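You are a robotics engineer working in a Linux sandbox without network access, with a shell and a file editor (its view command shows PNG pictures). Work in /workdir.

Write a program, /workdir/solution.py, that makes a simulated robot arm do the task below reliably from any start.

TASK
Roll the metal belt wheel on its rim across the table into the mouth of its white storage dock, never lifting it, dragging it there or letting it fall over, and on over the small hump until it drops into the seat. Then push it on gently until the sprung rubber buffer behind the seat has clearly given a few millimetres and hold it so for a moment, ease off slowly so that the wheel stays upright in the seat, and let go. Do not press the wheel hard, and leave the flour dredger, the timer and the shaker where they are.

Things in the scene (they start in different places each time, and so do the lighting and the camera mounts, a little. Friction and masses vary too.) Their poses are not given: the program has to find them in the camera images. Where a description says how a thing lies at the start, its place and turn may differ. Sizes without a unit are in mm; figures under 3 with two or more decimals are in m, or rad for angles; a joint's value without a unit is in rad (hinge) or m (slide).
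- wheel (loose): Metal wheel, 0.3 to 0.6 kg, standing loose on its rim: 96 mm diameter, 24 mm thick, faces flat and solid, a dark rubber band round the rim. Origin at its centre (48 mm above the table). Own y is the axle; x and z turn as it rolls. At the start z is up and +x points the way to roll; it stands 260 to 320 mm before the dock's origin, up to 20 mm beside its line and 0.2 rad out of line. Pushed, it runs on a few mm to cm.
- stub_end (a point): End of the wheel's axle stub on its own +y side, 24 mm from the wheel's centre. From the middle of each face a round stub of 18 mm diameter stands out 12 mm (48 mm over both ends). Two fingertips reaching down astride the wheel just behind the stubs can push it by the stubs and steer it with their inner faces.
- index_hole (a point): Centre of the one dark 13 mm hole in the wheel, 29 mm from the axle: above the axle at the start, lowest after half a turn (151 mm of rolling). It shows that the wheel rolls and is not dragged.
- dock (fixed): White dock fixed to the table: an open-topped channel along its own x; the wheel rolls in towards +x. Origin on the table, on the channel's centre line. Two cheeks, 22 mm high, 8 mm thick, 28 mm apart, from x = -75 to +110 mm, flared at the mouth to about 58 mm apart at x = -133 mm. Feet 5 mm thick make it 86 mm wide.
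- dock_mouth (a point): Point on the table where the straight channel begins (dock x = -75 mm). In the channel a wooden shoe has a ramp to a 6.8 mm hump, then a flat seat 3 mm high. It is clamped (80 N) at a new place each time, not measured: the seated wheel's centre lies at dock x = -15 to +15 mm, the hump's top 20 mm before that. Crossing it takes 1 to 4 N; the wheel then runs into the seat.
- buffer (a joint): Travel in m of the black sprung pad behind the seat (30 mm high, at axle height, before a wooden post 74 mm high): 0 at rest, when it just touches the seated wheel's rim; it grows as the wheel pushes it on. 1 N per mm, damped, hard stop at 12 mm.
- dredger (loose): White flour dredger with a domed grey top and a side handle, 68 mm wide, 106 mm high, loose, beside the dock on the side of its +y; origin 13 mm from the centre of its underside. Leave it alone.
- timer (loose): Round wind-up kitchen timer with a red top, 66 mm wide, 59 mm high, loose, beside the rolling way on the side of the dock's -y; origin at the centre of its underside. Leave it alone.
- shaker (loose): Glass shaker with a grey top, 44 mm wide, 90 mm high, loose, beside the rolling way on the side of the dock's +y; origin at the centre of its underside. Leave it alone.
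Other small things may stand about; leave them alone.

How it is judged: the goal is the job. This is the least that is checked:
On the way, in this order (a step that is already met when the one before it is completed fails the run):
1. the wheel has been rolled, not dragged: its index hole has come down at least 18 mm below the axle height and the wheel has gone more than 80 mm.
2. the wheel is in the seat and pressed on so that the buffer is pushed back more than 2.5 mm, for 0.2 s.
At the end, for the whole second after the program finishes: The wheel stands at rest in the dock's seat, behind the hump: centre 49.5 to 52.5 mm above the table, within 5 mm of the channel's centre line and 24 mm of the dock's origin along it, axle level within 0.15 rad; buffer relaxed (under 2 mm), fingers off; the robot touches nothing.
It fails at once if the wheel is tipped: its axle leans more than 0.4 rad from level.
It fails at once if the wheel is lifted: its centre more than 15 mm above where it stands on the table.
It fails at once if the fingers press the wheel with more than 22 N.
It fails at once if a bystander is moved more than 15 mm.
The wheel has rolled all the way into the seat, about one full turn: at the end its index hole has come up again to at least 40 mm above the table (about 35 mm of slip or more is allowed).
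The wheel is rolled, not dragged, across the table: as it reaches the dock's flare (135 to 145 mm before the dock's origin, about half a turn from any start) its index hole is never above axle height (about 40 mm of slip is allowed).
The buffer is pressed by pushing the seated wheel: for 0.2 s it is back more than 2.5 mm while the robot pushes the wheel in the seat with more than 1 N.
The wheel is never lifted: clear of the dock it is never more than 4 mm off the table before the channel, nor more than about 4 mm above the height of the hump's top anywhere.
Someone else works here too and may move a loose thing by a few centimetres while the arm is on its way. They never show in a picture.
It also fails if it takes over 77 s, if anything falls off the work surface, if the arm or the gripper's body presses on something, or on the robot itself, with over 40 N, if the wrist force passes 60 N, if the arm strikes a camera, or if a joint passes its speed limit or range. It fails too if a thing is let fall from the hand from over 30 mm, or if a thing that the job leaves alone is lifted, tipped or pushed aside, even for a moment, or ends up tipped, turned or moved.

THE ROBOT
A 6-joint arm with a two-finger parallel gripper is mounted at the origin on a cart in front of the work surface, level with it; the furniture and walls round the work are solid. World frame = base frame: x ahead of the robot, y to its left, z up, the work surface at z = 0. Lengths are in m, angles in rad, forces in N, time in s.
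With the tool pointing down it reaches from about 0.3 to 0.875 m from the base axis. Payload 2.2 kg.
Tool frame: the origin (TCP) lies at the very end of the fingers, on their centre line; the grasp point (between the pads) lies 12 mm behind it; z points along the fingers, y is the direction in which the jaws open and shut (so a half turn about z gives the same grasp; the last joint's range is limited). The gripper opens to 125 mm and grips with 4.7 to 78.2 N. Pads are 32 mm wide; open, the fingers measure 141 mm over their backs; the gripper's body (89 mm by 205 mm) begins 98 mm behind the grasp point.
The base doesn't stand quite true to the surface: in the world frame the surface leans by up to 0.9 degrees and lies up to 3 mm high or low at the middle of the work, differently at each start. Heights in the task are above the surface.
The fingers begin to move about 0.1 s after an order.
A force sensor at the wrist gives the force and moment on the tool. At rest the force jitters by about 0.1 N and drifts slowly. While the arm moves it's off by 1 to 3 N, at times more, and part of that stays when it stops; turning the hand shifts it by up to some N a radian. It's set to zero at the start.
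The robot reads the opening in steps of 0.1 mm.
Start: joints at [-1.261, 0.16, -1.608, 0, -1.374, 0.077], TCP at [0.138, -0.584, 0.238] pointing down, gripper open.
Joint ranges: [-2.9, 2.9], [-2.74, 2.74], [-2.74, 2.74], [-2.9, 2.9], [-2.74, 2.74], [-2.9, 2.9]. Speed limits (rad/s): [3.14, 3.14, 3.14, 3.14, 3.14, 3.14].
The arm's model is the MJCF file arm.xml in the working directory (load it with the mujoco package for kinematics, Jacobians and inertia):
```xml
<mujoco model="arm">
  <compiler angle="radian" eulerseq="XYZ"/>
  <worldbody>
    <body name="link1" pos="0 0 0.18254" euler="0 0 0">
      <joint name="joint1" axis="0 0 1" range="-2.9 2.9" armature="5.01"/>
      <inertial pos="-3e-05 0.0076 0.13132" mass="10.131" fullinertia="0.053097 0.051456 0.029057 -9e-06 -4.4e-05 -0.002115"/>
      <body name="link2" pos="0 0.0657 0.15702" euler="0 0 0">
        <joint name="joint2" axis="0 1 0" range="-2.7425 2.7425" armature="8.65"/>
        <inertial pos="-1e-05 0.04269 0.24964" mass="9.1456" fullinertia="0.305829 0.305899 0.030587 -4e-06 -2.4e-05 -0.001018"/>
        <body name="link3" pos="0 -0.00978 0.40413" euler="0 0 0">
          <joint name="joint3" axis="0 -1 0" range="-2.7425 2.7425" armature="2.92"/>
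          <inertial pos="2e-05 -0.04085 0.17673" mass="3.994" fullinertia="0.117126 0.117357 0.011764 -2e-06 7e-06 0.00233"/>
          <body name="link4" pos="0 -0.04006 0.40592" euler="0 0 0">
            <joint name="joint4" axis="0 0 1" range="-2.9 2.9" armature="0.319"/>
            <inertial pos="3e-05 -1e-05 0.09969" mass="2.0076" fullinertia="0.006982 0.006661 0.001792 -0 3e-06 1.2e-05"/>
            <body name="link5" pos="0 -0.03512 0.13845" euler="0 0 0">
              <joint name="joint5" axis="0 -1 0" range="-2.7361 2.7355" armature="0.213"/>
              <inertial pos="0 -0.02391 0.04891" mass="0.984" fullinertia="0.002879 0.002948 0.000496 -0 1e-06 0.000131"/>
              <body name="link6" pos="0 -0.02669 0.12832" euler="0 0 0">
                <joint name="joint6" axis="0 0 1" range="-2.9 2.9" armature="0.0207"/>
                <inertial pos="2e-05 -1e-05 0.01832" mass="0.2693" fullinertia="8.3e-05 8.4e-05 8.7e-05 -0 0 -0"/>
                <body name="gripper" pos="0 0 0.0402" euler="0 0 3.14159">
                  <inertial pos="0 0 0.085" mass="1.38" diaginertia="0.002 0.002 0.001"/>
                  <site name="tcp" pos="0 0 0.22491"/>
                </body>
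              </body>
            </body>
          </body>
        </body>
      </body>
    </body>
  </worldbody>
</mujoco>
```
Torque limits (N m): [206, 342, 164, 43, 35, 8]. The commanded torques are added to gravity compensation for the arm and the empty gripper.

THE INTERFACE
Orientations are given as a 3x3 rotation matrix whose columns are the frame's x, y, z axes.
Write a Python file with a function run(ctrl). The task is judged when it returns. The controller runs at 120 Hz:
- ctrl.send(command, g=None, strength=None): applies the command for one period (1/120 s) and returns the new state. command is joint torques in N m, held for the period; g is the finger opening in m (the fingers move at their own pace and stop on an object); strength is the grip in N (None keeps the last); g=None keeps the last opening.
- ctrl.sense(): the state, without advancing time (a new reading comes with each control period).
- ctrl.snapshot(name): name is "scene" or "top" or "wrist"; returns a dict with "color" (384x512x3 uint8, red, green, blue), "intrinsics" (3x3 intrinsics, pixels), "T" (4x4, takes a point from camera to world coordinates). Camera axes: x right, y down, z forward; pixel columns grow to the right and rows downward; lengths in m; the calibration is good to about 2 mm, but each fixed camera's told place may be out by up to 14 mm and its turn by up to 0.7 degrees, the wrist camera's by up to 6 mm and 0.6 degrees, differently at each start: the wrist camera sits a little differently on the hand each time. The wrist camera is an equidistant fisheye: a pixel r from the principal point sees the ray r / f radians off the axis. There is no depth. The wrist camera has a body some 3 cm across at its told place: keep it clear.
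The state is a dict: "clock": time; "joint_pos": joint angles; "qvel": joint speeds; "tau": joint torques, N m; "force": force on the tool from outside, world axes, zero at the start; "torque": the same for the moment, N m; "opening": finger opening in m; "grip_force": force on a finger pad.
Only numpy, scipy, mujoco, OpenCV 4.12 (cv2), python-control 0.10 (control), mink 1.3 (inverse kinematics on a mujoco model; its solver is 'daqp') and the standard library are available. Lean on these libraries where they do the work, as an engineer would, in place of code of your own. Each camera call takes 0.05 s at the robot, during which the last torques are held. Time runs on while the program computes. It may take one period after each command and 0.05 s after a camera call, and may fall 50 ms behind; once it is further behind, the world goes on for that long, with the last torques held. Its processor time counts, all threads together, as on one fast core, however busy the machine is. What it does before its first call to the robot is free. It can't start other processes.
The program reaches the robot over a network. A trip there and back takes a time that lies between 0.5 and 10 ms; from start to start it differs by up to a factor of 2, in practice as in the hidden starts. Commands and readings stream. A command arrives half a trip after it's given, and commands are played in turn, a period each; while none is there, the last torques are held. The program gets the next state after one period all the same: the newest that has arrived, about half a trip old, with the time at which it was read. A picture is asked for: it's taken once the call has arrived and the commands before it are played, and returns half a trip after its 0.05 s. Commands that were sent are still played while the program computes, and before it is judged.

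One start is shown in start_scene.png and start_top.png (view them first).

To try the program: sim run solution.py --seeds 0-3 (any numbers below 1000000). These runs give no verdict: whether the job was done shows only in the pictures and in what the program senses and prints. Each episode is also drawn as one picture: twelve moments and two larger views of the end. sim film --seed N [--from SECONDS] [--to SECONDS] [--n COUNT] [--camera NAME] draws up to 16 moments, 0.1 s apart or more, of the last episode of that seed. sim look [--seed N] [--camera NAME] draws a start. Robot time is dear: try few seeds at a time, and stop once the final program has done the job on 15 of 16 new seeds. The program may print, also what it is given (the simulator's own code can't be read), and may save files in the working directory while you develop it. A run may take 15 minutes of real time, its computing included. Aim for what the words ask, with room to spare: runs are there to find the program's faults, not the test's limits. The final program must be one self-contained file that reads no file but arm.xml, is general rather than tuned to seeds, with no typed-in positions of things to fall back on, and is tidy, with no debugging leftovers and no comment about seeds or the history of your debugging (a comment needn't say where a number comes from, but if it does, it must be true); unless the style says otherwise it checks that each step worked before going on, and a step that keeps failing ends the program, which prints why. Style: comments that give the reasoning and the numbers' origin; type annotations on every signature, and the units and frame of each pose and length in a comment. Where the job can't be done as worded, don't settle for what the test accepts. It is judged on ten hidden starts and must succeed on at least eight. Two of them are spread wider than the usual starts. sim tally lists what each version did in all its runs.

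View /workdir/start_scene.png

View /workdir/start_top.png

```bash
cd /workdir; ls -la; cat arm.xml; sim --help; nproc; python --version
```

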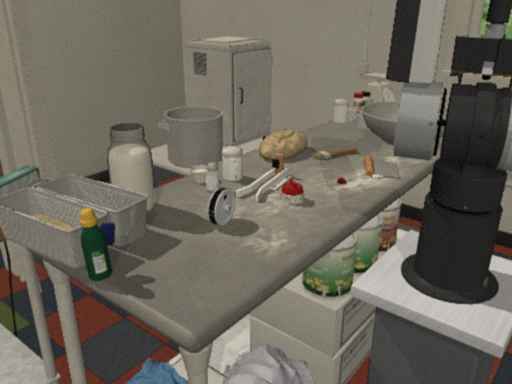

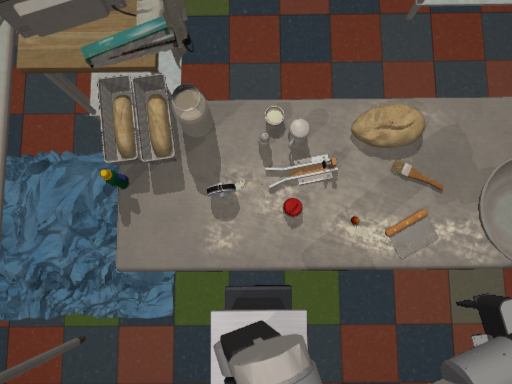

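```text
total 608
drwxr-xr-x  3 agent agent   4096 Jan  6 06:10 .
drwxr-xr-x 23 root  root    4096 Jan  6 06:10 ..
-rw-r--r--  1 agent agent   2096 Jan  1  1970 arm.xml
drwxr-xr-x  2 agent agent   4096 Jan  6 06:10 pics
-rw-r--r--  1 agent agent 340442 Jan  1  1970 start_scene.png
-rw-r--r--  1 agent agent 261478 Jan  1  1970 start_top.png
<mujoco model="arm">
  <compiler angle="radian" eulerseq="XYZ"/>
  <worldbody>
    <body name="link1" pos="0 0 0.18254" euler="0 0 0">
      <joint name="joint1" axis="0 0 1" range="-2.9 2.9" armature="5.01"/>
      <inertial pos="-3e-05 0.0076 0.13132" mass="10.131" fullinertia="0.053097 0.051456 0.029057 -9e-06 -4.4e-05 -0.002115"/>
      <body name="link2" pos="0 0.0657 0.15702" euler="0 0 0">
        <joint name="joint2" axis="0 1 0" range="-2.7425 2.7425" armature="8.65"/>
        <inertial pos="-1e-05 0.04269 0.24964" mass="9.1456" fullinertia="0.305829 0.305899 0.030587 -4e-06 -2.4e-05 -0.001018"/>
        <body name="link3" pos="0 -0.00978 0.40413" euler="0 0 0">
          <joint name="joint3" axis="0 -1 0" range="-2.7425 2.7425" armature="2.92"/>
          <inertial pos="2e-05 -0.04085 0.17673" mass="3.994" fullinertia="0.117126 0.117357 0.011764 -2e-06 7e-06 0.00233"/>
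          <body name="link4" pos="0 -0.04006 0.40592" euler="0 0 0">
            <joint name="joint4" axis="0 0 1" range="-2.9 2.9" armature="0.319"/>
            <inertial pos="3e-05 -1e-05 0.09969" mass="2.0076" fullinertia="0.006982 0.006661 0.001792 -0 3e-06 1.2e-05"/>
            <body name="link5" pos="0 -0.03512 0.13845" euler="0 0 0">
              <joint name="joint5" axis="0 -1 0" range="-2.7361 2.7355" armature="0.213"/>
              <inertial pos="0 -0.02391 0.04891" mass="0.984" fullinertia="0.002879 0.002948 0.000496 -0 1e-06 0.000131"/>
              <body name="link6" pos="0 -0.02669 0.12832" euler="0 0 0">
                <joint name="joint6" axis="0 0 1" range="-2.9 2.9" armature="0.0207"/>
                <inertial pos="2e-05 -1e-05 0.01832" mass="0.2693" fullinertia="8.3e-05 8.4e-05 8.7e-05 -0 0 -0"/>
                <body name="gripper" pos="0 0 0.0402" euler="0 0 3.14159">
                  <inertial pos="0 0 0.085" mass="1.38" diaginertia="0.002 0.002 0.001"/>
                  <site name="tcp" pos="0 0 0.22491"/>
                </body>
              </body>
            </body>
          </body>
        </body>
      </body>
    </body>
  </worldbody>
</mujoco>usage: sim [-h] {run,look,film,tally} ...

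positional arguments:
  {run,look,film,tally}

options:
  -h, --help            show this help message and exit
4
Python 3.13.15
```

```bash
cd /workdir; sim run --help; sim look --help; sim film --help; sim tally --help; ls pics; for s in 0 1 2 3 4 5; do sim look --seed $s; done; ls pics
```

```text
usage: sim run [-h] [--seeds SEEDS] [--film] program

positional arguments:
  program

options:
  -h, --help     show this help message and exit
  --seeds SEEDS
  --film
usage: sim look [-h] [--seed SEED] [--camera CAMERA]

options:
  -h, --help       show this help message and exit
  --seed SEED
  --camera CAMERA
usage: sim film [-h] [--seed SEED] [--from START] [--to STOP] [--n N]
                [--camera CAMERA]

options:
  -h, --help       show this help message and exit
  --seed SEED
  --from START
  --to STOP
  --n N
  --camera CAMERA
usage: sim tally [-h] [program]

positional arguments:
  program

options:
  -h, --help  show this help message and exit
picture: /workdir/pics/look_1.png
picture: /workdir/pics/look_2.png
picture: /workdir/pics/look_3.png
picture: /workdir/pics/look_4.png
picture: /workdir/pics/look_5.png
picture: /workdir/pics/look_6.png
look_1.png
look_2.png
look_3.png
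look_4.png
look_5.png
look_6.png
```

```bash
cd /workdir; python -c "
import cv2
for i in range(1,7): print(cv2.imread(f'pics/look_{i}.png').shape)"; sim look --seed 0 --camera wrist;  sim look --seed 0 --camera top
```

View /workdir/pics/look_1.png

```text
(384, 512, 3)
(384, 512, 3)
(384, 512, 3)
(384, 512, 3)
(384, 512, 3)
(384, 512, 3)
picture: /workdir/pics/look_7.png
picture: /workdir/pics/look_8.png
```

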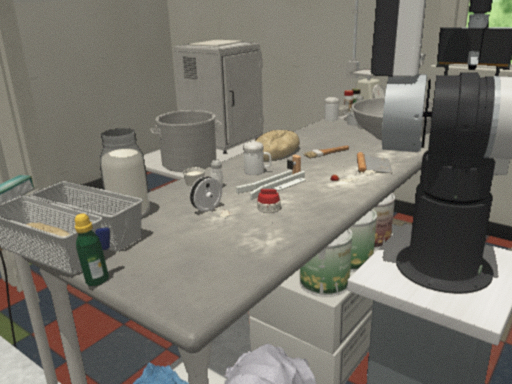

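```bash
cd /workdir; for s in 1 2 3 4 5 6 7 8 9 10 11; do sim look --seed $s --camera top; done >/dev/null; python -c "
import cv2, numpy as np
ims=[cv2.resize(cv2.imread(f'pics/look_{i}.png')[70:290,130:400],None,fx=1.8,fy=1.8,interpolation=cv2.INTER_CUBIC) for i in range(8,20)]
cv2.imwrite('m.png',np.vstack([np.hstack(ims[i*4:i*4+4]) for i in range(3)]))"
```

View /workdir/m.png

View /workdir/pics/look_7.png

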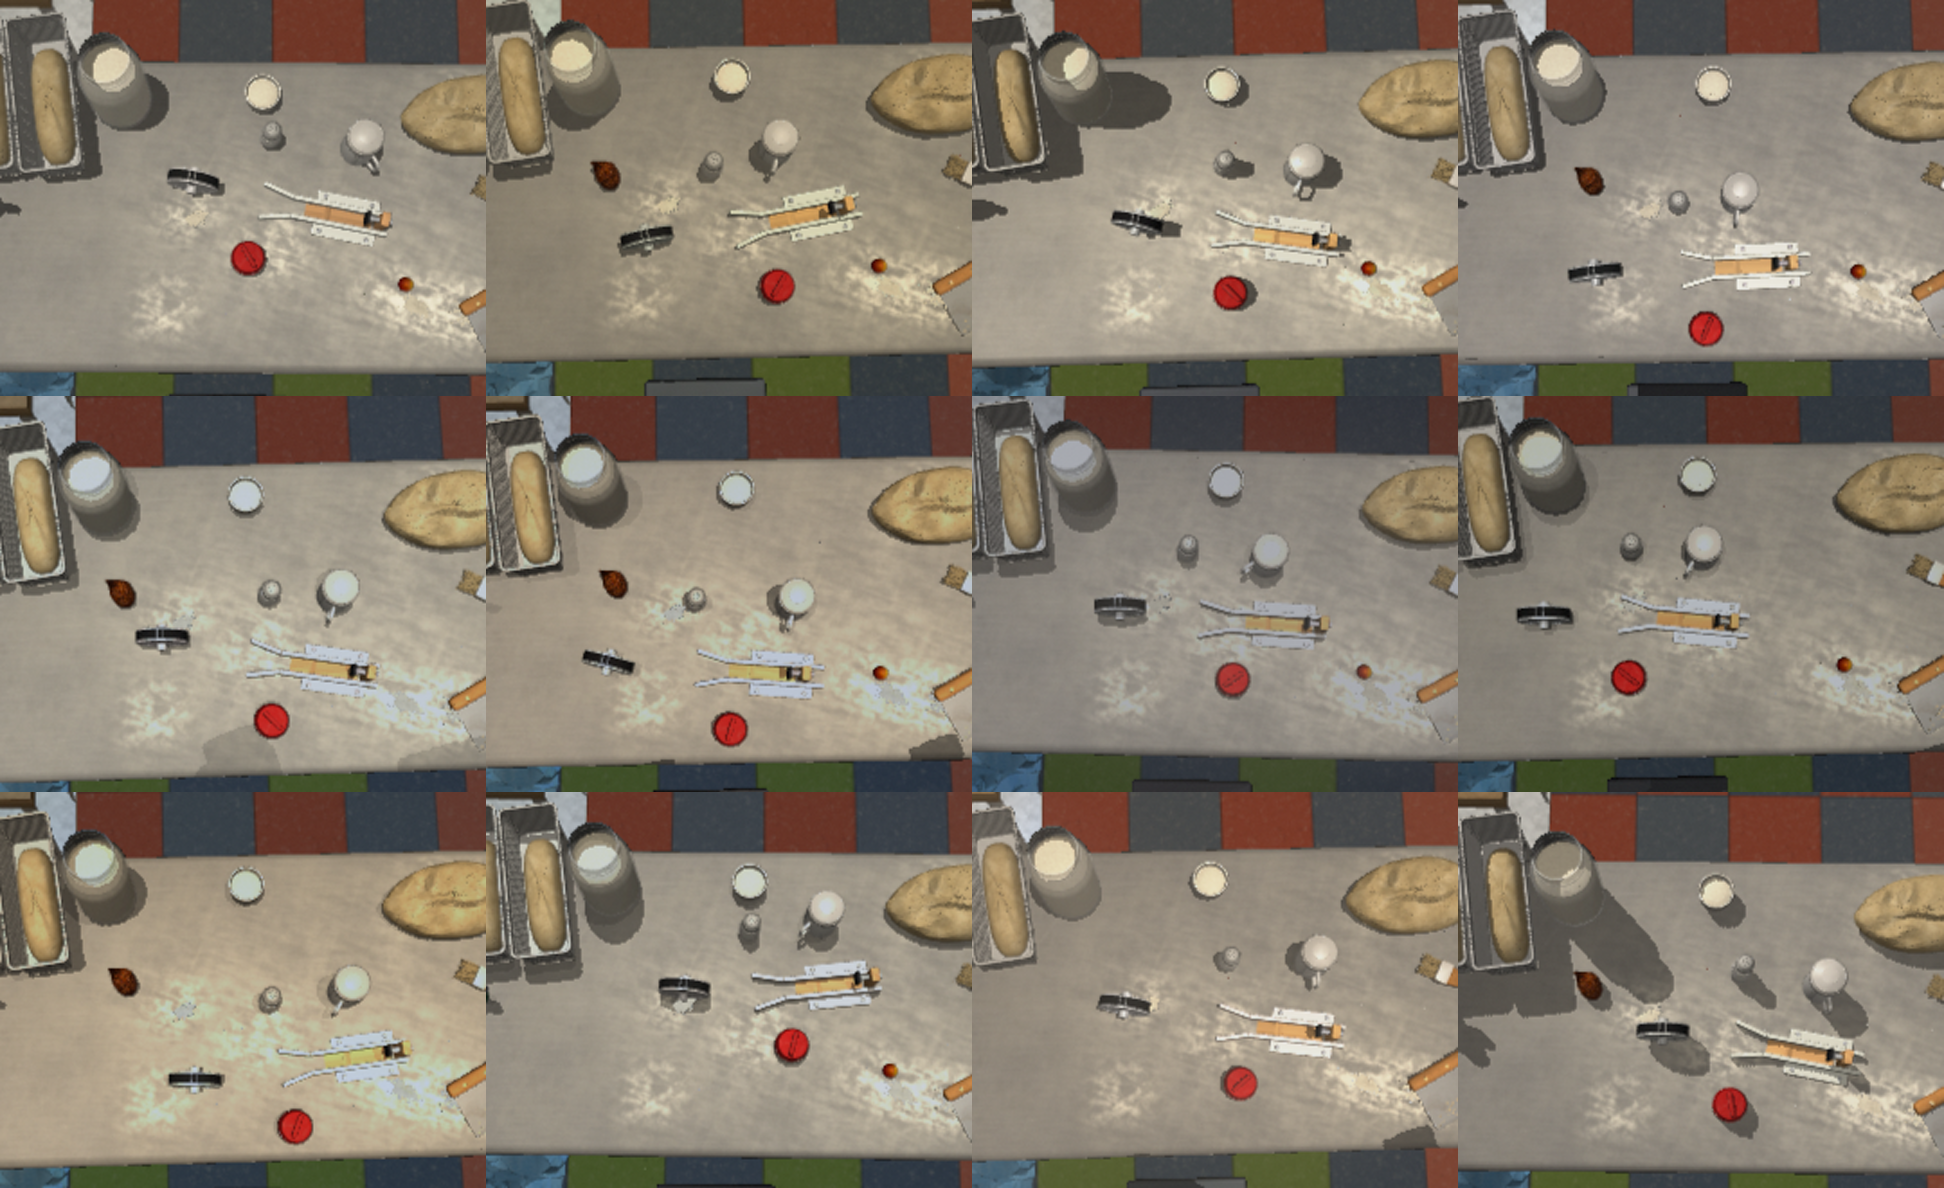

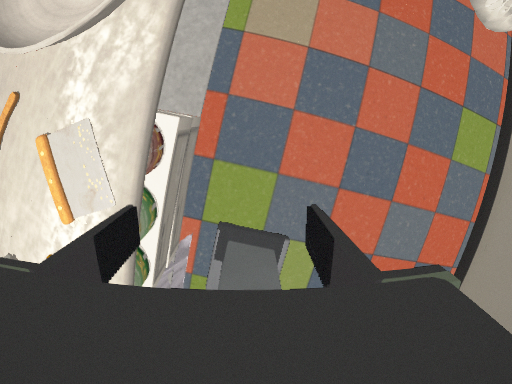

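```bash
mkdir -p /workdir/dev /workdir/data; cd /workdir; cat > dev/p0.py <<'E'
import numpy as np, pickle, mujoco
np.set_printoptions(precision=4,suppress=True,linewidth=150)
def run(ctrl):
    s=ctrl.sense(); print(s)
    m=mujoco.MjModel.from_xml_path('arm.xml'); d=mujoco.MjData(m); d.qpos[:]=s['joint_pos']; mujoco.mj_forward(m,d)
    H=np.eye(4); H[:3,:3]=d.site_xmat[0].reshape(3,3); H[:3,3]=d.site_xpos[0]; print(H)
    for n in ['scene','top','wrist']:
        p=ctrl.snapshot(n); print(n,p.keys(),p['intrinsics'],p['T'],ctrl.sense()['clock'])
    print(np.linalg.inv(H)@p['T'])
    for i in range(5): s=ctrl.send(np.zeros(6)); print(s)
E
sim run dev/p0.py --seeds 0
```

```text
seed 0: ran (1.5 s)
  peaks (forces smoothed over 0.04 s; joint_speed as a share of its limit): {'wrist_N': 2.44, 'joint_speed': 0.03}
  printed:
    {'clock': 0.0, 'joint_pos': array([-1.2613,  0.1668, -1.6188,  0.0021, -1.3735,  0.0767]), 'qvel': array([ 0.0011, -0.0006, -0.0021, -0.0009, -0.0017, -0.0001]), 'tau': array([ -0.1224, -40.1711,  31.19  ,  -1.6601,  -0.1506,   0.0193]), 'force': array([0., 0., 0.]), 'torque': array([-0.    , -0.0005,  0.0003]), 'grip_force': 0.0, 'opening': 0.125001}
    [[ 0.2303 -0.9731 -0.0034  0.1373]
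     [-0.973  -0.2303  0.0172 -0.5777]
     [-0.0175 -0.0007 -0.9998  0.2286]
     [ 0.      0.      0.      1.    ]]
    scene dict_keys(['color', 'intrinsics', 'T']) [[475.7393   0.     261.3942]
     [  0.     475.7393 185.7962]
     [  0.       0.       1.    ]] [[-0.8041 -0.2139  0.5547 -0.2319]
     [-0.5938  0.3346 -0.7317  0.9315]
     [-0.0291 -0.9178 -0.396   0.5849]
     [ 0.      0.      0.      1.    ]] 0.05
    top dict_keys(['color', 'intrinsics', 'T']) [[406.3305   0.     253.3334]
     [  0.     406.3305 201.2465]
     [  0.       0.       1.    ]] [[-0.003  -0.9924  0.123   0.3725]
     [-1.      0.0039  0.0066  0.0047]
     [-0.007  -0.1229 -0.9924  1.3851]
     [ 0.      0.      0.      1.    ]] 0.1083
    wrist dict_keys(['color', 'intrinsics', 'T']) [[297.3186   0.     251.9404]
     [  0.     297.3186 187.8841]
     [  0.       0.       1.    ]] [[-0.9729 -0.2247 -0.0543  0.1288]
     [-0.2312  0.9465  0.2251 -0.6545]
     [ 0.0008  0.2315 -0.9728  0.4338]
     [ 0.      0.      0.      1.    ]] 0.1583
    [[ 0.0009 -0.9767 -0.2144  0.0692]
     [ 1.      0.0005  0.0017  0.0259]
     [-0.0015 -0.2144  0.9767 -0.2065]
     [ 0.      0.      0.      1.    ]]
    {'clock': 0.1667, 'joint_pos': array([-1.2613,  0.1666, -1.6186,  0.0021, -1.3734,  0.0767]), 'qvel': array([-0.0001, -0.0003,  0.0017,  0.0016,  0.0009,  0.0009]), 'tau': array([ -0.1261, -39.1369,  30.1923,  -1.5485,  -0.0276,  -0.0234]), 'force': array([0.0669, 0.0349, 0.566 ]), 'torque': array([-0.007 , -0.0057,  0.0007]), 'grip_force': 0.0, 'opening': 0.125001}
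    {'clock': 0.175, 'joint_pos': array([-1.2613,  0.1666, -1.6186,  0.0021, -1.3735,  0.0767]), 'qvel': array([-0.0022,  0.0004,  0.0004,  0.0004,  0.0004, -0.0003]), 'tau': array([ -0.1884, -39.1384,  30.1637,  -1.5649,  -0.1328,  -0.0045]), 'force': array([-0.0482,  0.169 ,  0.5012]), 'torque': array([-0.0194, -0.0059,  0.0012]), 'grip_force': 0.0, 'opening': 0.125001}
    {'clock': 0.1833, 'joint_pos': array([-1.2613,  0.1666, -1.6186,  0.0021, -1.3735,  0.0767]), 'qvel': array([ 0.0012,  0.0003, -0.0003, -0.0021, -0.001 , -0.    ]), 'tau': array([ -0.1635, -39.1425,  30.1827,  -1.5889,  -0.1257,  -0.0811]), 'force': array([-0.0559,  0.1123,  0.4779]), 'torque': array([-0.0093, -0.0123, -0.0039]), 'grip_force': 0.0, 'opening': 0.125001}
    {'clock': 0.1917, 'joint_pos': array([-1.2613,  0.1666, -1.6186,  0.0021, -1.3735,  0.0767]), 'qvel': array([-0.0011,  0.0007,  0.0001, -0.0015,  0.0011, -0.0006]), 'tau': array([ -0.178 , -39.1949,  30.1931,  -1.5568,  -0.0652,  -0.0213]), 'force': array([-0.0565,  0.0451,  0.3905]), 'torque': array([-0.009 , -0.0047, -0.0024]), 'grip_force': 0.0, 'opening': 0.125001}
    {'clock': 0.2, 'joint_pos': array([-1.2613,  0.1667, -1.6186,  0.0021, -1.3735,  0.0767]), 'qvel': array([-0.0014,  0.0011,  0.0014,  0.0003,  0.0012,  0.0014]), 'tau': array([ -0.1055, -39.1522,  30.2204,  -1.5993,  -0.0502,  -0.1153]), 'force': array([-0.199 , -0.0618,  0.2944]), 'torque': array([-0.0091, -0.001 ,  0.0041]), 'grip_force': 0.0, 'opening': 0.125001}
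seed 0 drawn, picture: /workdir/pics/film_1_0.png
1 run
```

```bash
cd /workdir; cat > dev/p1.py <<'E'
import numpy as np, pickle, mujoco
from scipy.spatial.transform import Rotation as Rot
np.set_printoptions(precision=4,suppress=True,linewidth=150)
DT=1/120
m=mujoco.MjModel.from_xml_path('arm.xml'); d=mujoco.MjData(m); m.opt.gravity[:]=0
def fk(q):
    d.qpos[:]=q; mujoco.mj_kinematics(m,d); mujoco.mj_comPos(m,d)
    H=np.eye(4); H[:3,:3]=d.site_xmat[0].reshape(3,3); H[:3,3]=d.site_xpos[0]; return H
def down(yaw):
    c,s=np.cos(yaw),np.sin(yaw); return np.array([[c,s,0],[s,-c,0],[0,0,-1.]])
def ik(p,yaw,q):
    q=q.copy(); J=np.zeros((6,6))
    for i in range(3):
        H=fk(q); mujoco.mj_jacSite(m,d,J[:3],J[3:],0)
        q+=np.linalg.solve(J,np.r_[p-H[:3,3],Rot.from_matrix(down(yaw)@H[:3,:3].T).as_rotvec()])
    return q
def run(ctrl):
    s=ctrl.sense(); log=[]; pics=[]
    st=dict(q=s['joint_pos'].copy(),v=np.zeros(6),I=np.zeros(6),s=s,g=0.125)
    M=np.zeros((6,6))
    def step(qd):
        s=st['s']; v=(qd-st['q'])/DT; a=(v-st['v'])/DT; st['q']=qd; st['v']=v
        d.qpos[:]=s['joint_pos']; d.qvel[:]=v; mujoco.mj_forward(m,d); mujoco.mj_fullM(m,d,M) if False else None
        e=qd-2*v*DT-s['joint_pos']; w=np.array([22,22,22,25,25,35.])
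        st['I']+=e*DT*5
        acc=a+w*w*(e+st['I'])+1.6*w*(v-s['qvel']); t=np.zeros(6); mujoco.mj_mulM(m,d,t,acc); t+=d.qfrc_bias
        st['s']=ctrl.send(t,g=st['g']); log.append(np.r_[s['clock'],qd,s['joint_pos'],s['qvel'],t,s['force'],s['opening'],v,s['tau']])
    def joint(q1,T):
        q0=st['q'].copy(); n=int(T/DT)
        for i in range(1,n+1):
            u=i/n; u=u**3*(10-15*u+6*u*u); step(q0+u*(q1-q0))
    def move(p,yaw,T,hold=0.5):
        H=fk(st['q']); p0=H[:3,3].copy(); y0=np.arctan2(H[1,0],H[0,0]); n=int(T/DT); yaw=y0+(yaw-y0+np.pi)%(2*np.pi)-np.pi
        for i in range(1,n+1):
            u=i/n; u=u**3*(10-15*u+6*u*u); step(ik(p0+u*(p-p0),y0+u*(yaw-y0),st['q']))
        for i in range(int(hold/DT)): step(st['q'])
    def snap(n='wrist'):
        p=ctrl.snapshot(n); st['s']=ctrl.sense(); p['H']=fk(st['s']['joint_pos']); p['s']=st['s']; p['name']=n; pics.append(p); return p
    top=snap('top')
    def back(u,v,z):
        r=top['T'][:3,:3]@np.linalg.solve(top['intrinsics'],[u,v,1]); o=top['T'][:3,3]; return o+r*(z-o[2])/r[2]
    W=back(237,170.5,0.07); D=back(321.7,190.5,0.01); print(W,D)
    yaw=np.arctan2(*(D-W)[1::-1]); f=np.array([np.cos(yaw),np.sin(yaw),0])
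    H=fk(st['q']); joint(ik(np.r_[H[:2,3],0.28],-1.338,st['q']),0.6)
    q=st['q'].copy(); q[0]+=1.1; q[5]+=1.1
    q=ik(np.r_[D[:2],0.25],yaw,ik(np.r_[D[:2],0.25],yaw,q)); joint(q,2.0)
    move(np.r_[D[:2],0.13]-0.07*f,yaw,1.2); snap()
    move(np.r_[D[:2],0.13]+0.07*f,yaw+2.2,2.5); snap()
    move(np.r_[W[:2],0.13]-0.025*f,yaw,2.5); snap()
    st['g']=0.06; move(np.r_[W[:2],0.13]-0.025*f,yaw,0.5); snap()
    st['g']=0.027; move(np.r_[W[:2],0.13]-0.025*f,yaw,0.5); snap(); snap('scene'); snap('top')
    st['g']=0.09; move(np.r_[W[:2],0.13]-0.025*f,yaw,0.5)
    move(np.r_[W[:2],0.04]-0.035*f,yaw,1.5); snap(); snap('scene')
    move(np.r_[W[:2],0.15]-0.035*f,yaw,1.5)
    move(np.r_[W[:2],0.15]+0.03*f,yaw,3.0)
    pickle.dump((np.array(log),pics),open('data/p1.pkl','wb'))
E
sim run dev/p1.py --seeds 0; python -c "
import pickle,cv2,numpy as np
L,P=pickle.load(open('data/p1.pkl','rb'))
ims=[p['color'][...,::-1] for p in P]
cv2.imwrite('m.png',np.vstack([np.hstack(ims[i*3+1:i*3+4]) for i in range(3)]))"; python -c "import matplotlib; print(matplotlib.__version__)"
```

View /workdir/m.png

```text
seed 0: ran (22.63 s)
  peaks (forces smoothed over 0.04 s; joint_speed as a share of its limit): {'wrist_N': 2.55, 'joint_speed': 0.68}
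  printed:
    [0.6377 0.0669 0.07  ] [ 0.579 -0.22   0.01 ]
seed 0 drawn, picture: /workdir/pics/film_2_0.png
1 run
3.11.2
```

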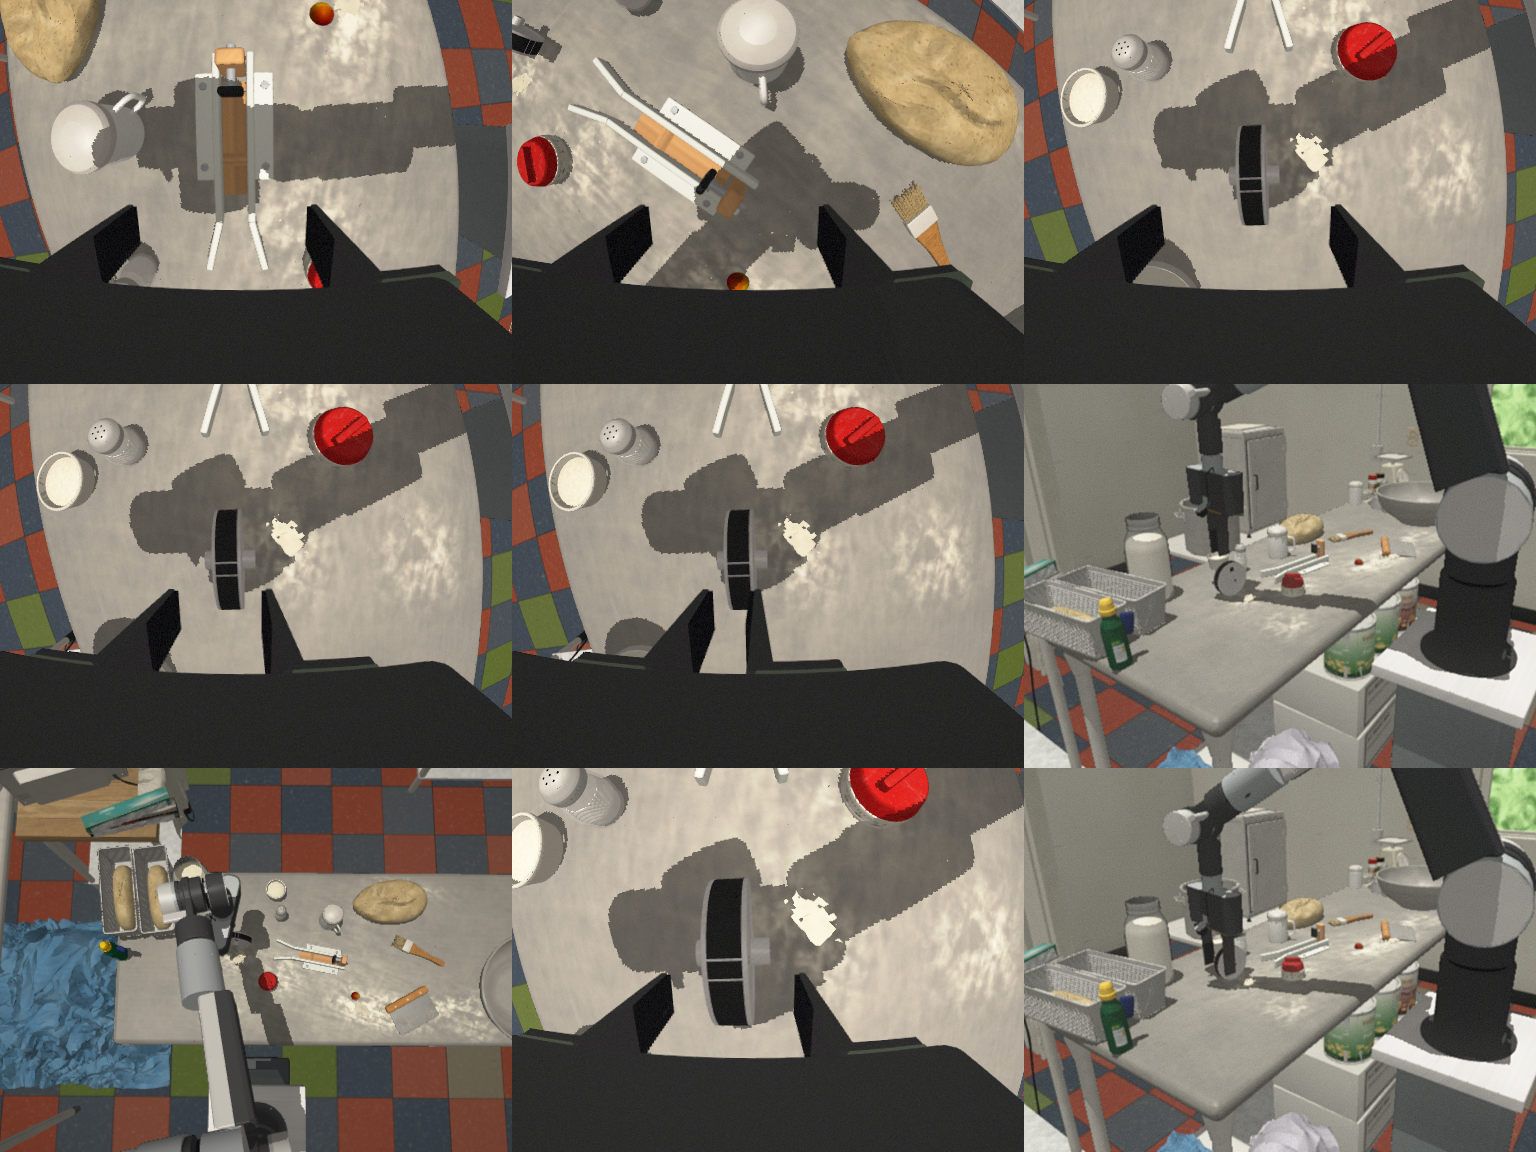

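```bash
cd /workdir; python -c "
import pickle,cv2,numpy as np
import matplotlib; matplotlib.use('Agg'); import matplotlib.pyplot as plt
L,P=pickle.load(open('data/p1.pkl','rb'))
z=lambda i,a,b,c,d,f:cv2.resize(P[i]['color'][a:b,c:d,::-1],None,fx=f,fy=f,interpolation=cv2.INTER_CUBIC)
g=lambda im:(255*(im/255.)**0.6).astype('uint8')
cv2.imwrite('m.png',np.hstack([z(1,35,295,170,300,4),g(z(8,45,305,110,330,4)),g(z(5,45,305,160,290,4))]))
f,a=plt.subplots(4,1,figsize=(16,12))
a[0].plot(L[:,0],L[:,1:7]-L[:,7:13]);a[0].legend('123456');a[0].set_ylim(-.02,.02);a[1].plot(L[:,0],L[:,19:25]);a[2].plot(L[:,0],L[:,25:28]);a[3].plot(L[:,0],L[:,13:19]); a[3].set_ylim(-.3,.3)
plt.tight_layout();plt.savefig('l.png')
print([p['s']['opening'] for p in P])
"
```

View /workdir/m.png

View /workdir/l.png

```text
[0.125001, 0.125001, 0.125001, 0.125001, 0.059985, 0.026961, 0.026961, 0.026961, 0.090042, 0.090042]
```

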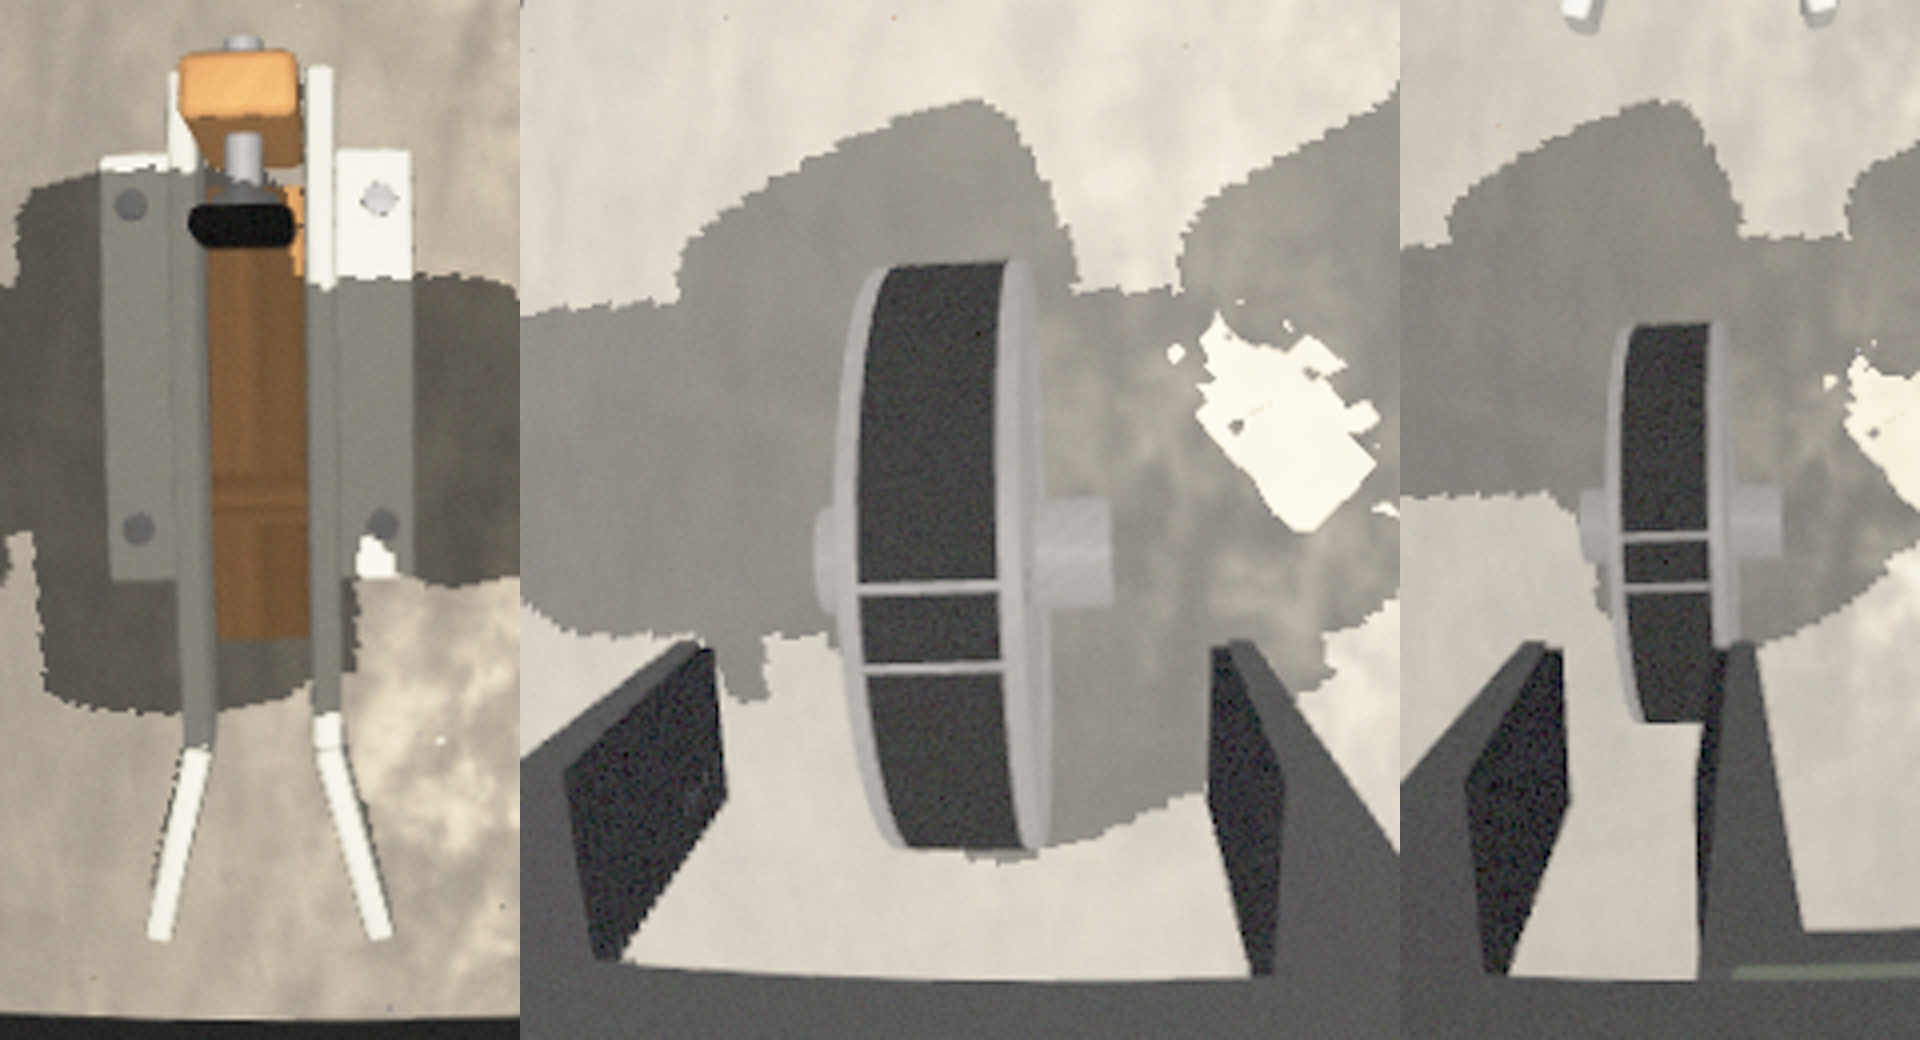

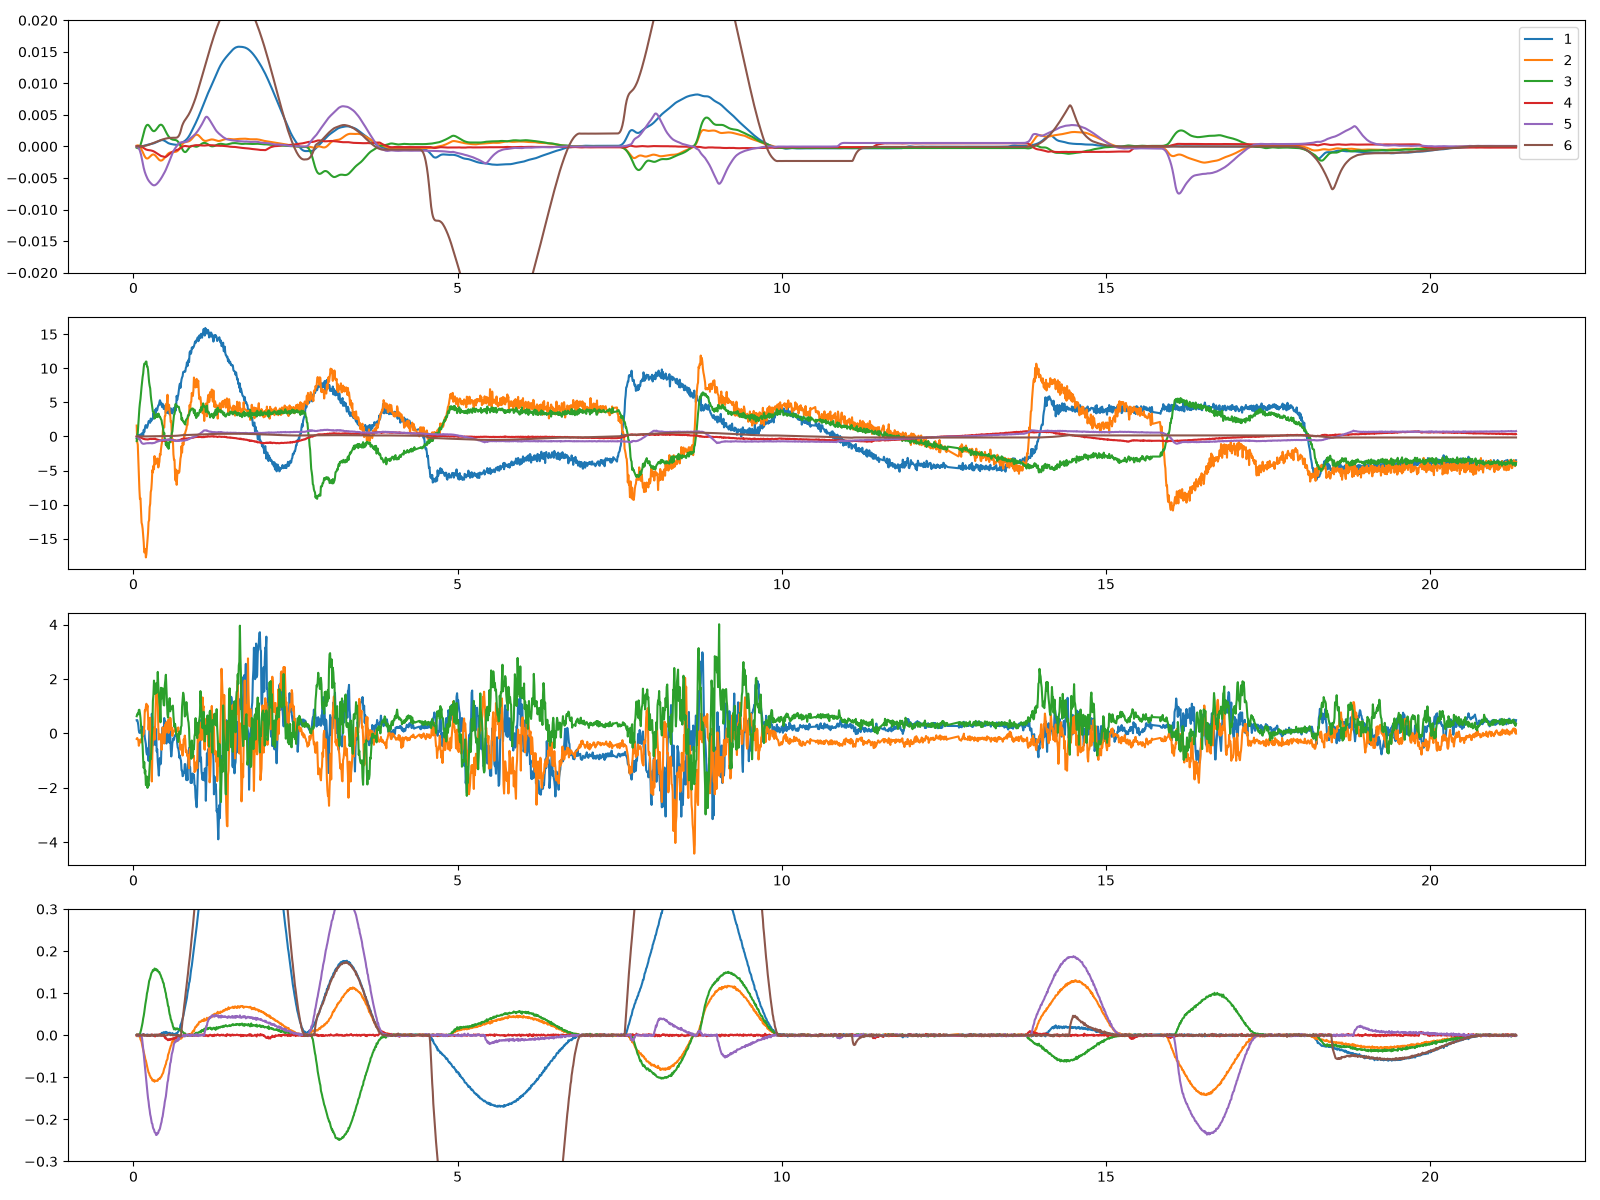

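```bash
cd /workdir; cat > dev/ident.py <<'E'
import pickle,numpy as np,mujoco,cv2
from scipy.signal import savgol_filter
np.set_printoptions(precision=3,suppress=True,linewidth=150)
L,P=pickle.load(open('data/p1.pkl','rb'))
m=mujoco.MjModel.from_xml_path('arm.xml'); d=mujoco.MjData(m)
q=L[:,7:13];v=L[:,13:19];t=L[:,19:25];tau=L[:,35:41]
a=savgol_filter(v,15,2,deriv=1,delta=1/120,axis=0)
G=[];I=[]
for i in range(len(L)):
    d.qpos[:]=q[i];d.qvel[:]=0;d.qacc[:]=0;mujoco.mj_inverse(m,d);g=d.qfrc_inverse.copy();G.append(g)
    d.qvel[:]=v[i];d.qacc[:]=a[i];mujoco.mj_inverse(m,d);I.append(d.qfrc_inverse-g)
G=np.array(G);I=np.array(I)
for j in range(6):
    k=abs(v[:,j])>0.005
    A=np.c_[np.sign(v[k,j]),v[k,j],np.ones(k.sum())]; r=(t-I)[k,j]; x=np.linalg.lstsq(A,r,rcond=None)[0]; print(j,x,np.std(r-A@x), 'G',G[:,j].mean())
x=np.diff(t[:,1]);y=np.diff((tau-G)[:,1])
print([round(np.corrcoef(x[:len(x)-k],y[k:])[0,1],2) for k in range(6)], np.unique(np.round(np.diff(L[:,0]),4),return_counts=True))
print(np.std(np.diff(v[1300:1400],axis=0),axis=0)/1.41, np.std(np.diff(q[1350:1400],axis=0),axis=0)*1e3)
def proj(p,X):
    c=(X-p['T'][:3,3])@p['T'][:3,:3];K=p['intrinsics'];r=np.hypot(c[...,0],c[...,1]);s=np.arctan2(r,c[...,2])/r
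    return np.stack([K[0,0]*s*c[...,0]+K[0,2],K[1,1]*s*c[...,1]+K[1,2]],-1).astype('f4')
D=np.array([.579,-.22,0]);yaw=np.arctan2(-.287,-.0587);f=np.array([np.cos(yaw),np.sin(yaw),0]);l=np.array([-f[1],f[0],0])
import matplotlib; matplotlib.use('Agg'); import matplotlib.pyplot as plt
fig,ax=plt.subplots(2,1,figsize=(18,14))
for k,i in enumerate([1,2]):
    x,y=np.meshgrid(np.arange(-170,150,.25),np.arange(70,-70,-.25));X=D+x[...,None]*f/1e3+y[...,None]*l/1e3+[0,0,.022]
    uv=proj(P[i],X);ax[k].imshow(cv2.remap(P[i]['color'],uv,None,cv2.INTER_CUBIC),extent=(-170,150,-70,70))
plt.tight_layout();plt.savefig('l.png')
E
python dev/ident.py
```

View /workdir/l.png

```text
0 [4.113 2.863 0.018] 0.344884853658046 G 0.0
1 [ 4.782  1.711 -0.02 ] 0.6708081903901575 G -46.108426824096746
2 [3.658 1.434 0.001] 0.3434693219781816 G 28.982952112402874
3 [ 0.679 -9.927  0.001] 0.027132274964701022 G -1.4705514625374974
4 [0.692 0.341 0.001] 0.026251510946253727 G -0.0012941295226788134
5 [0.151 0.197 0.   ] 0.006363726361234082 G 1.253410483063703e-08
[np.float64(-0.41), np.float64(1.0), np.float64(-0.41), np.float64(0.09), np.float64(0.07), np.float64(0.06)] (array([0.008, 0.008, 0.058, 0.058, 0.067, 0.067, 0.117, 0.167]), array([1659,  830,    1,    1,    1,    1,    1,    1]))
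[0.001 0.001 0.001 0.001 0.001 0.002] [0.009 0.003 0.002 0.017 0.003 0.003]
```

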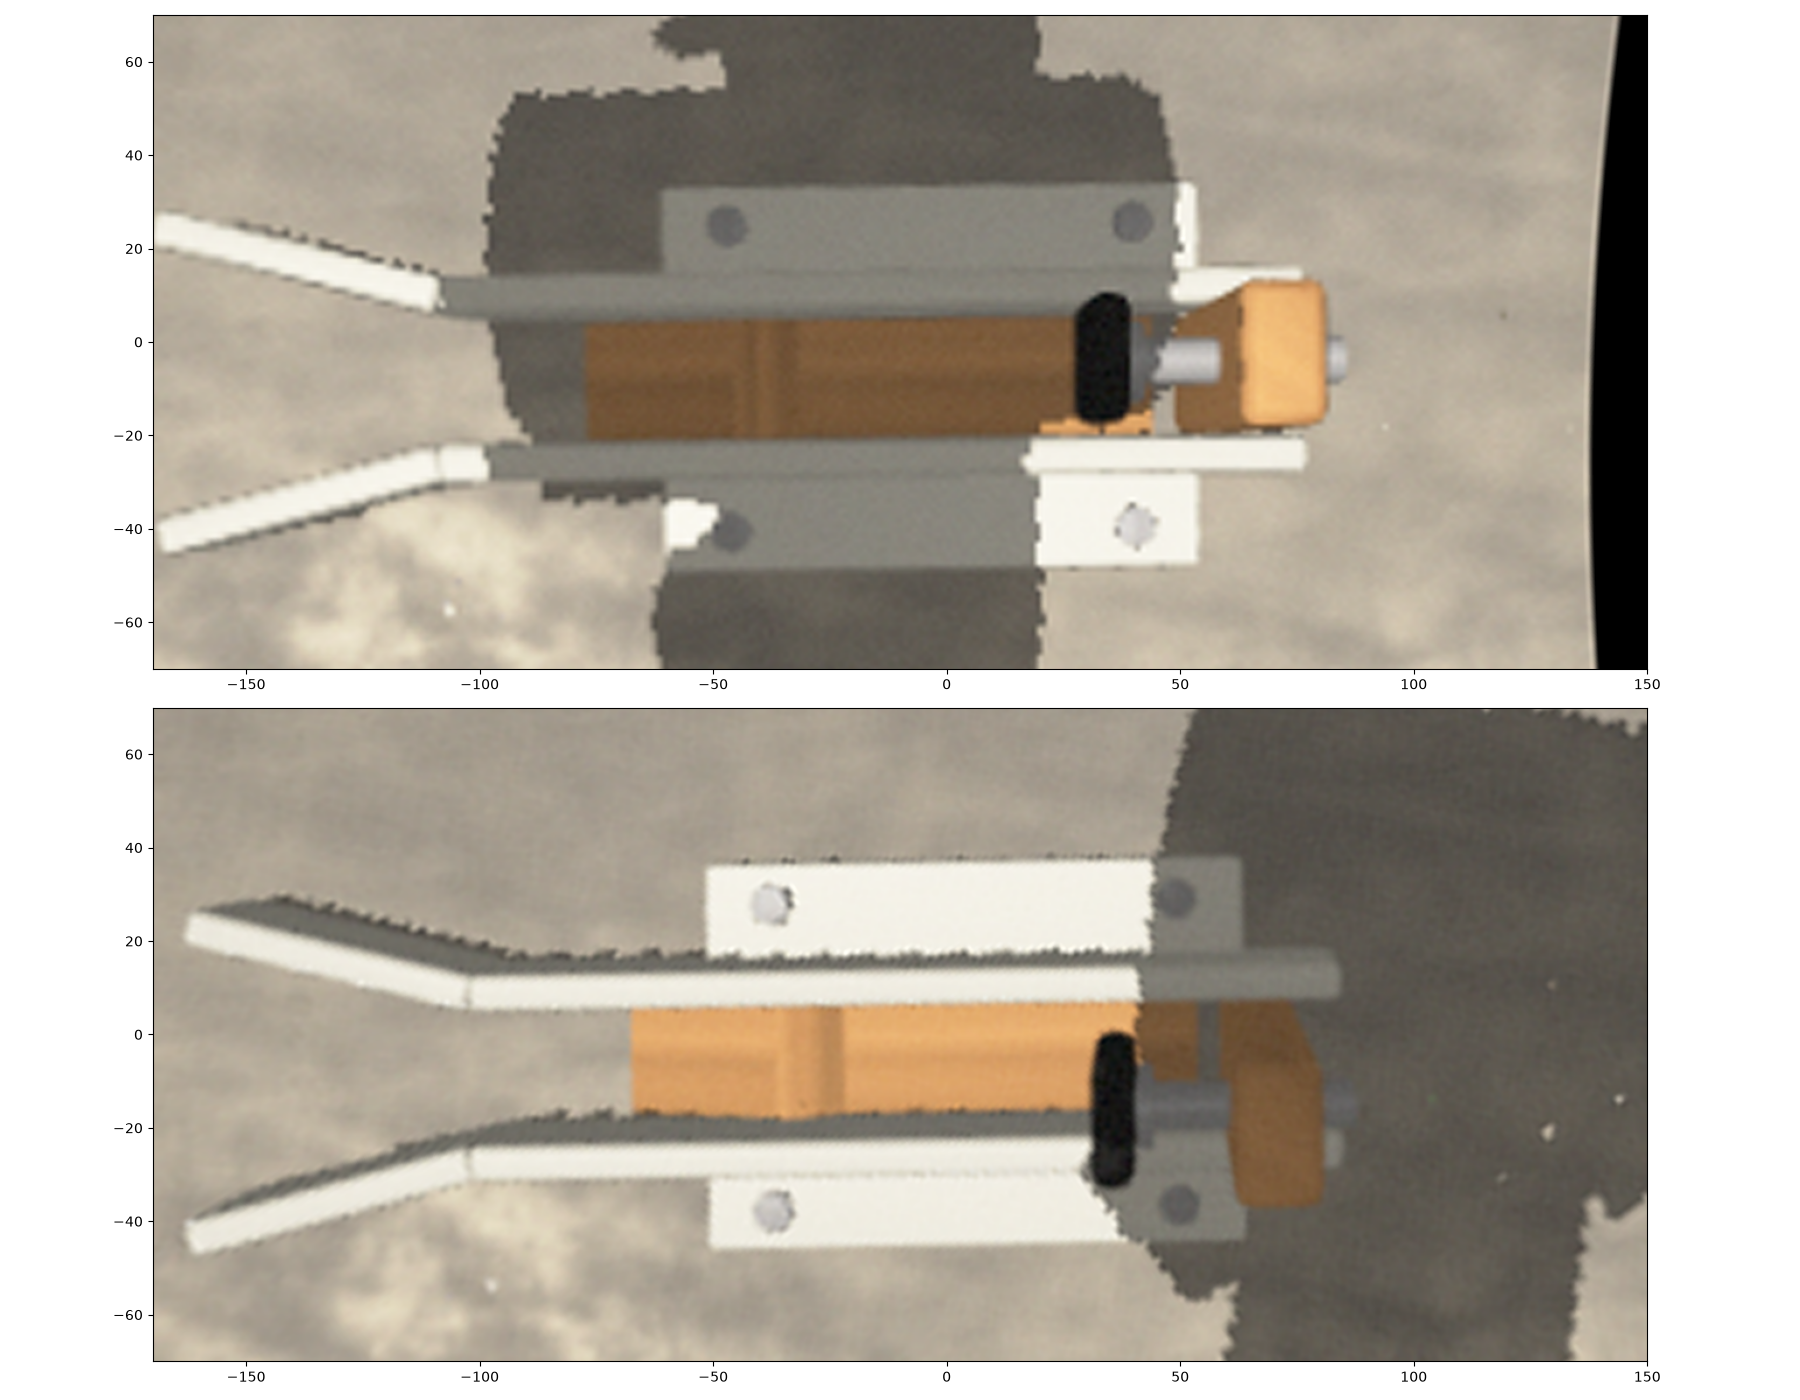

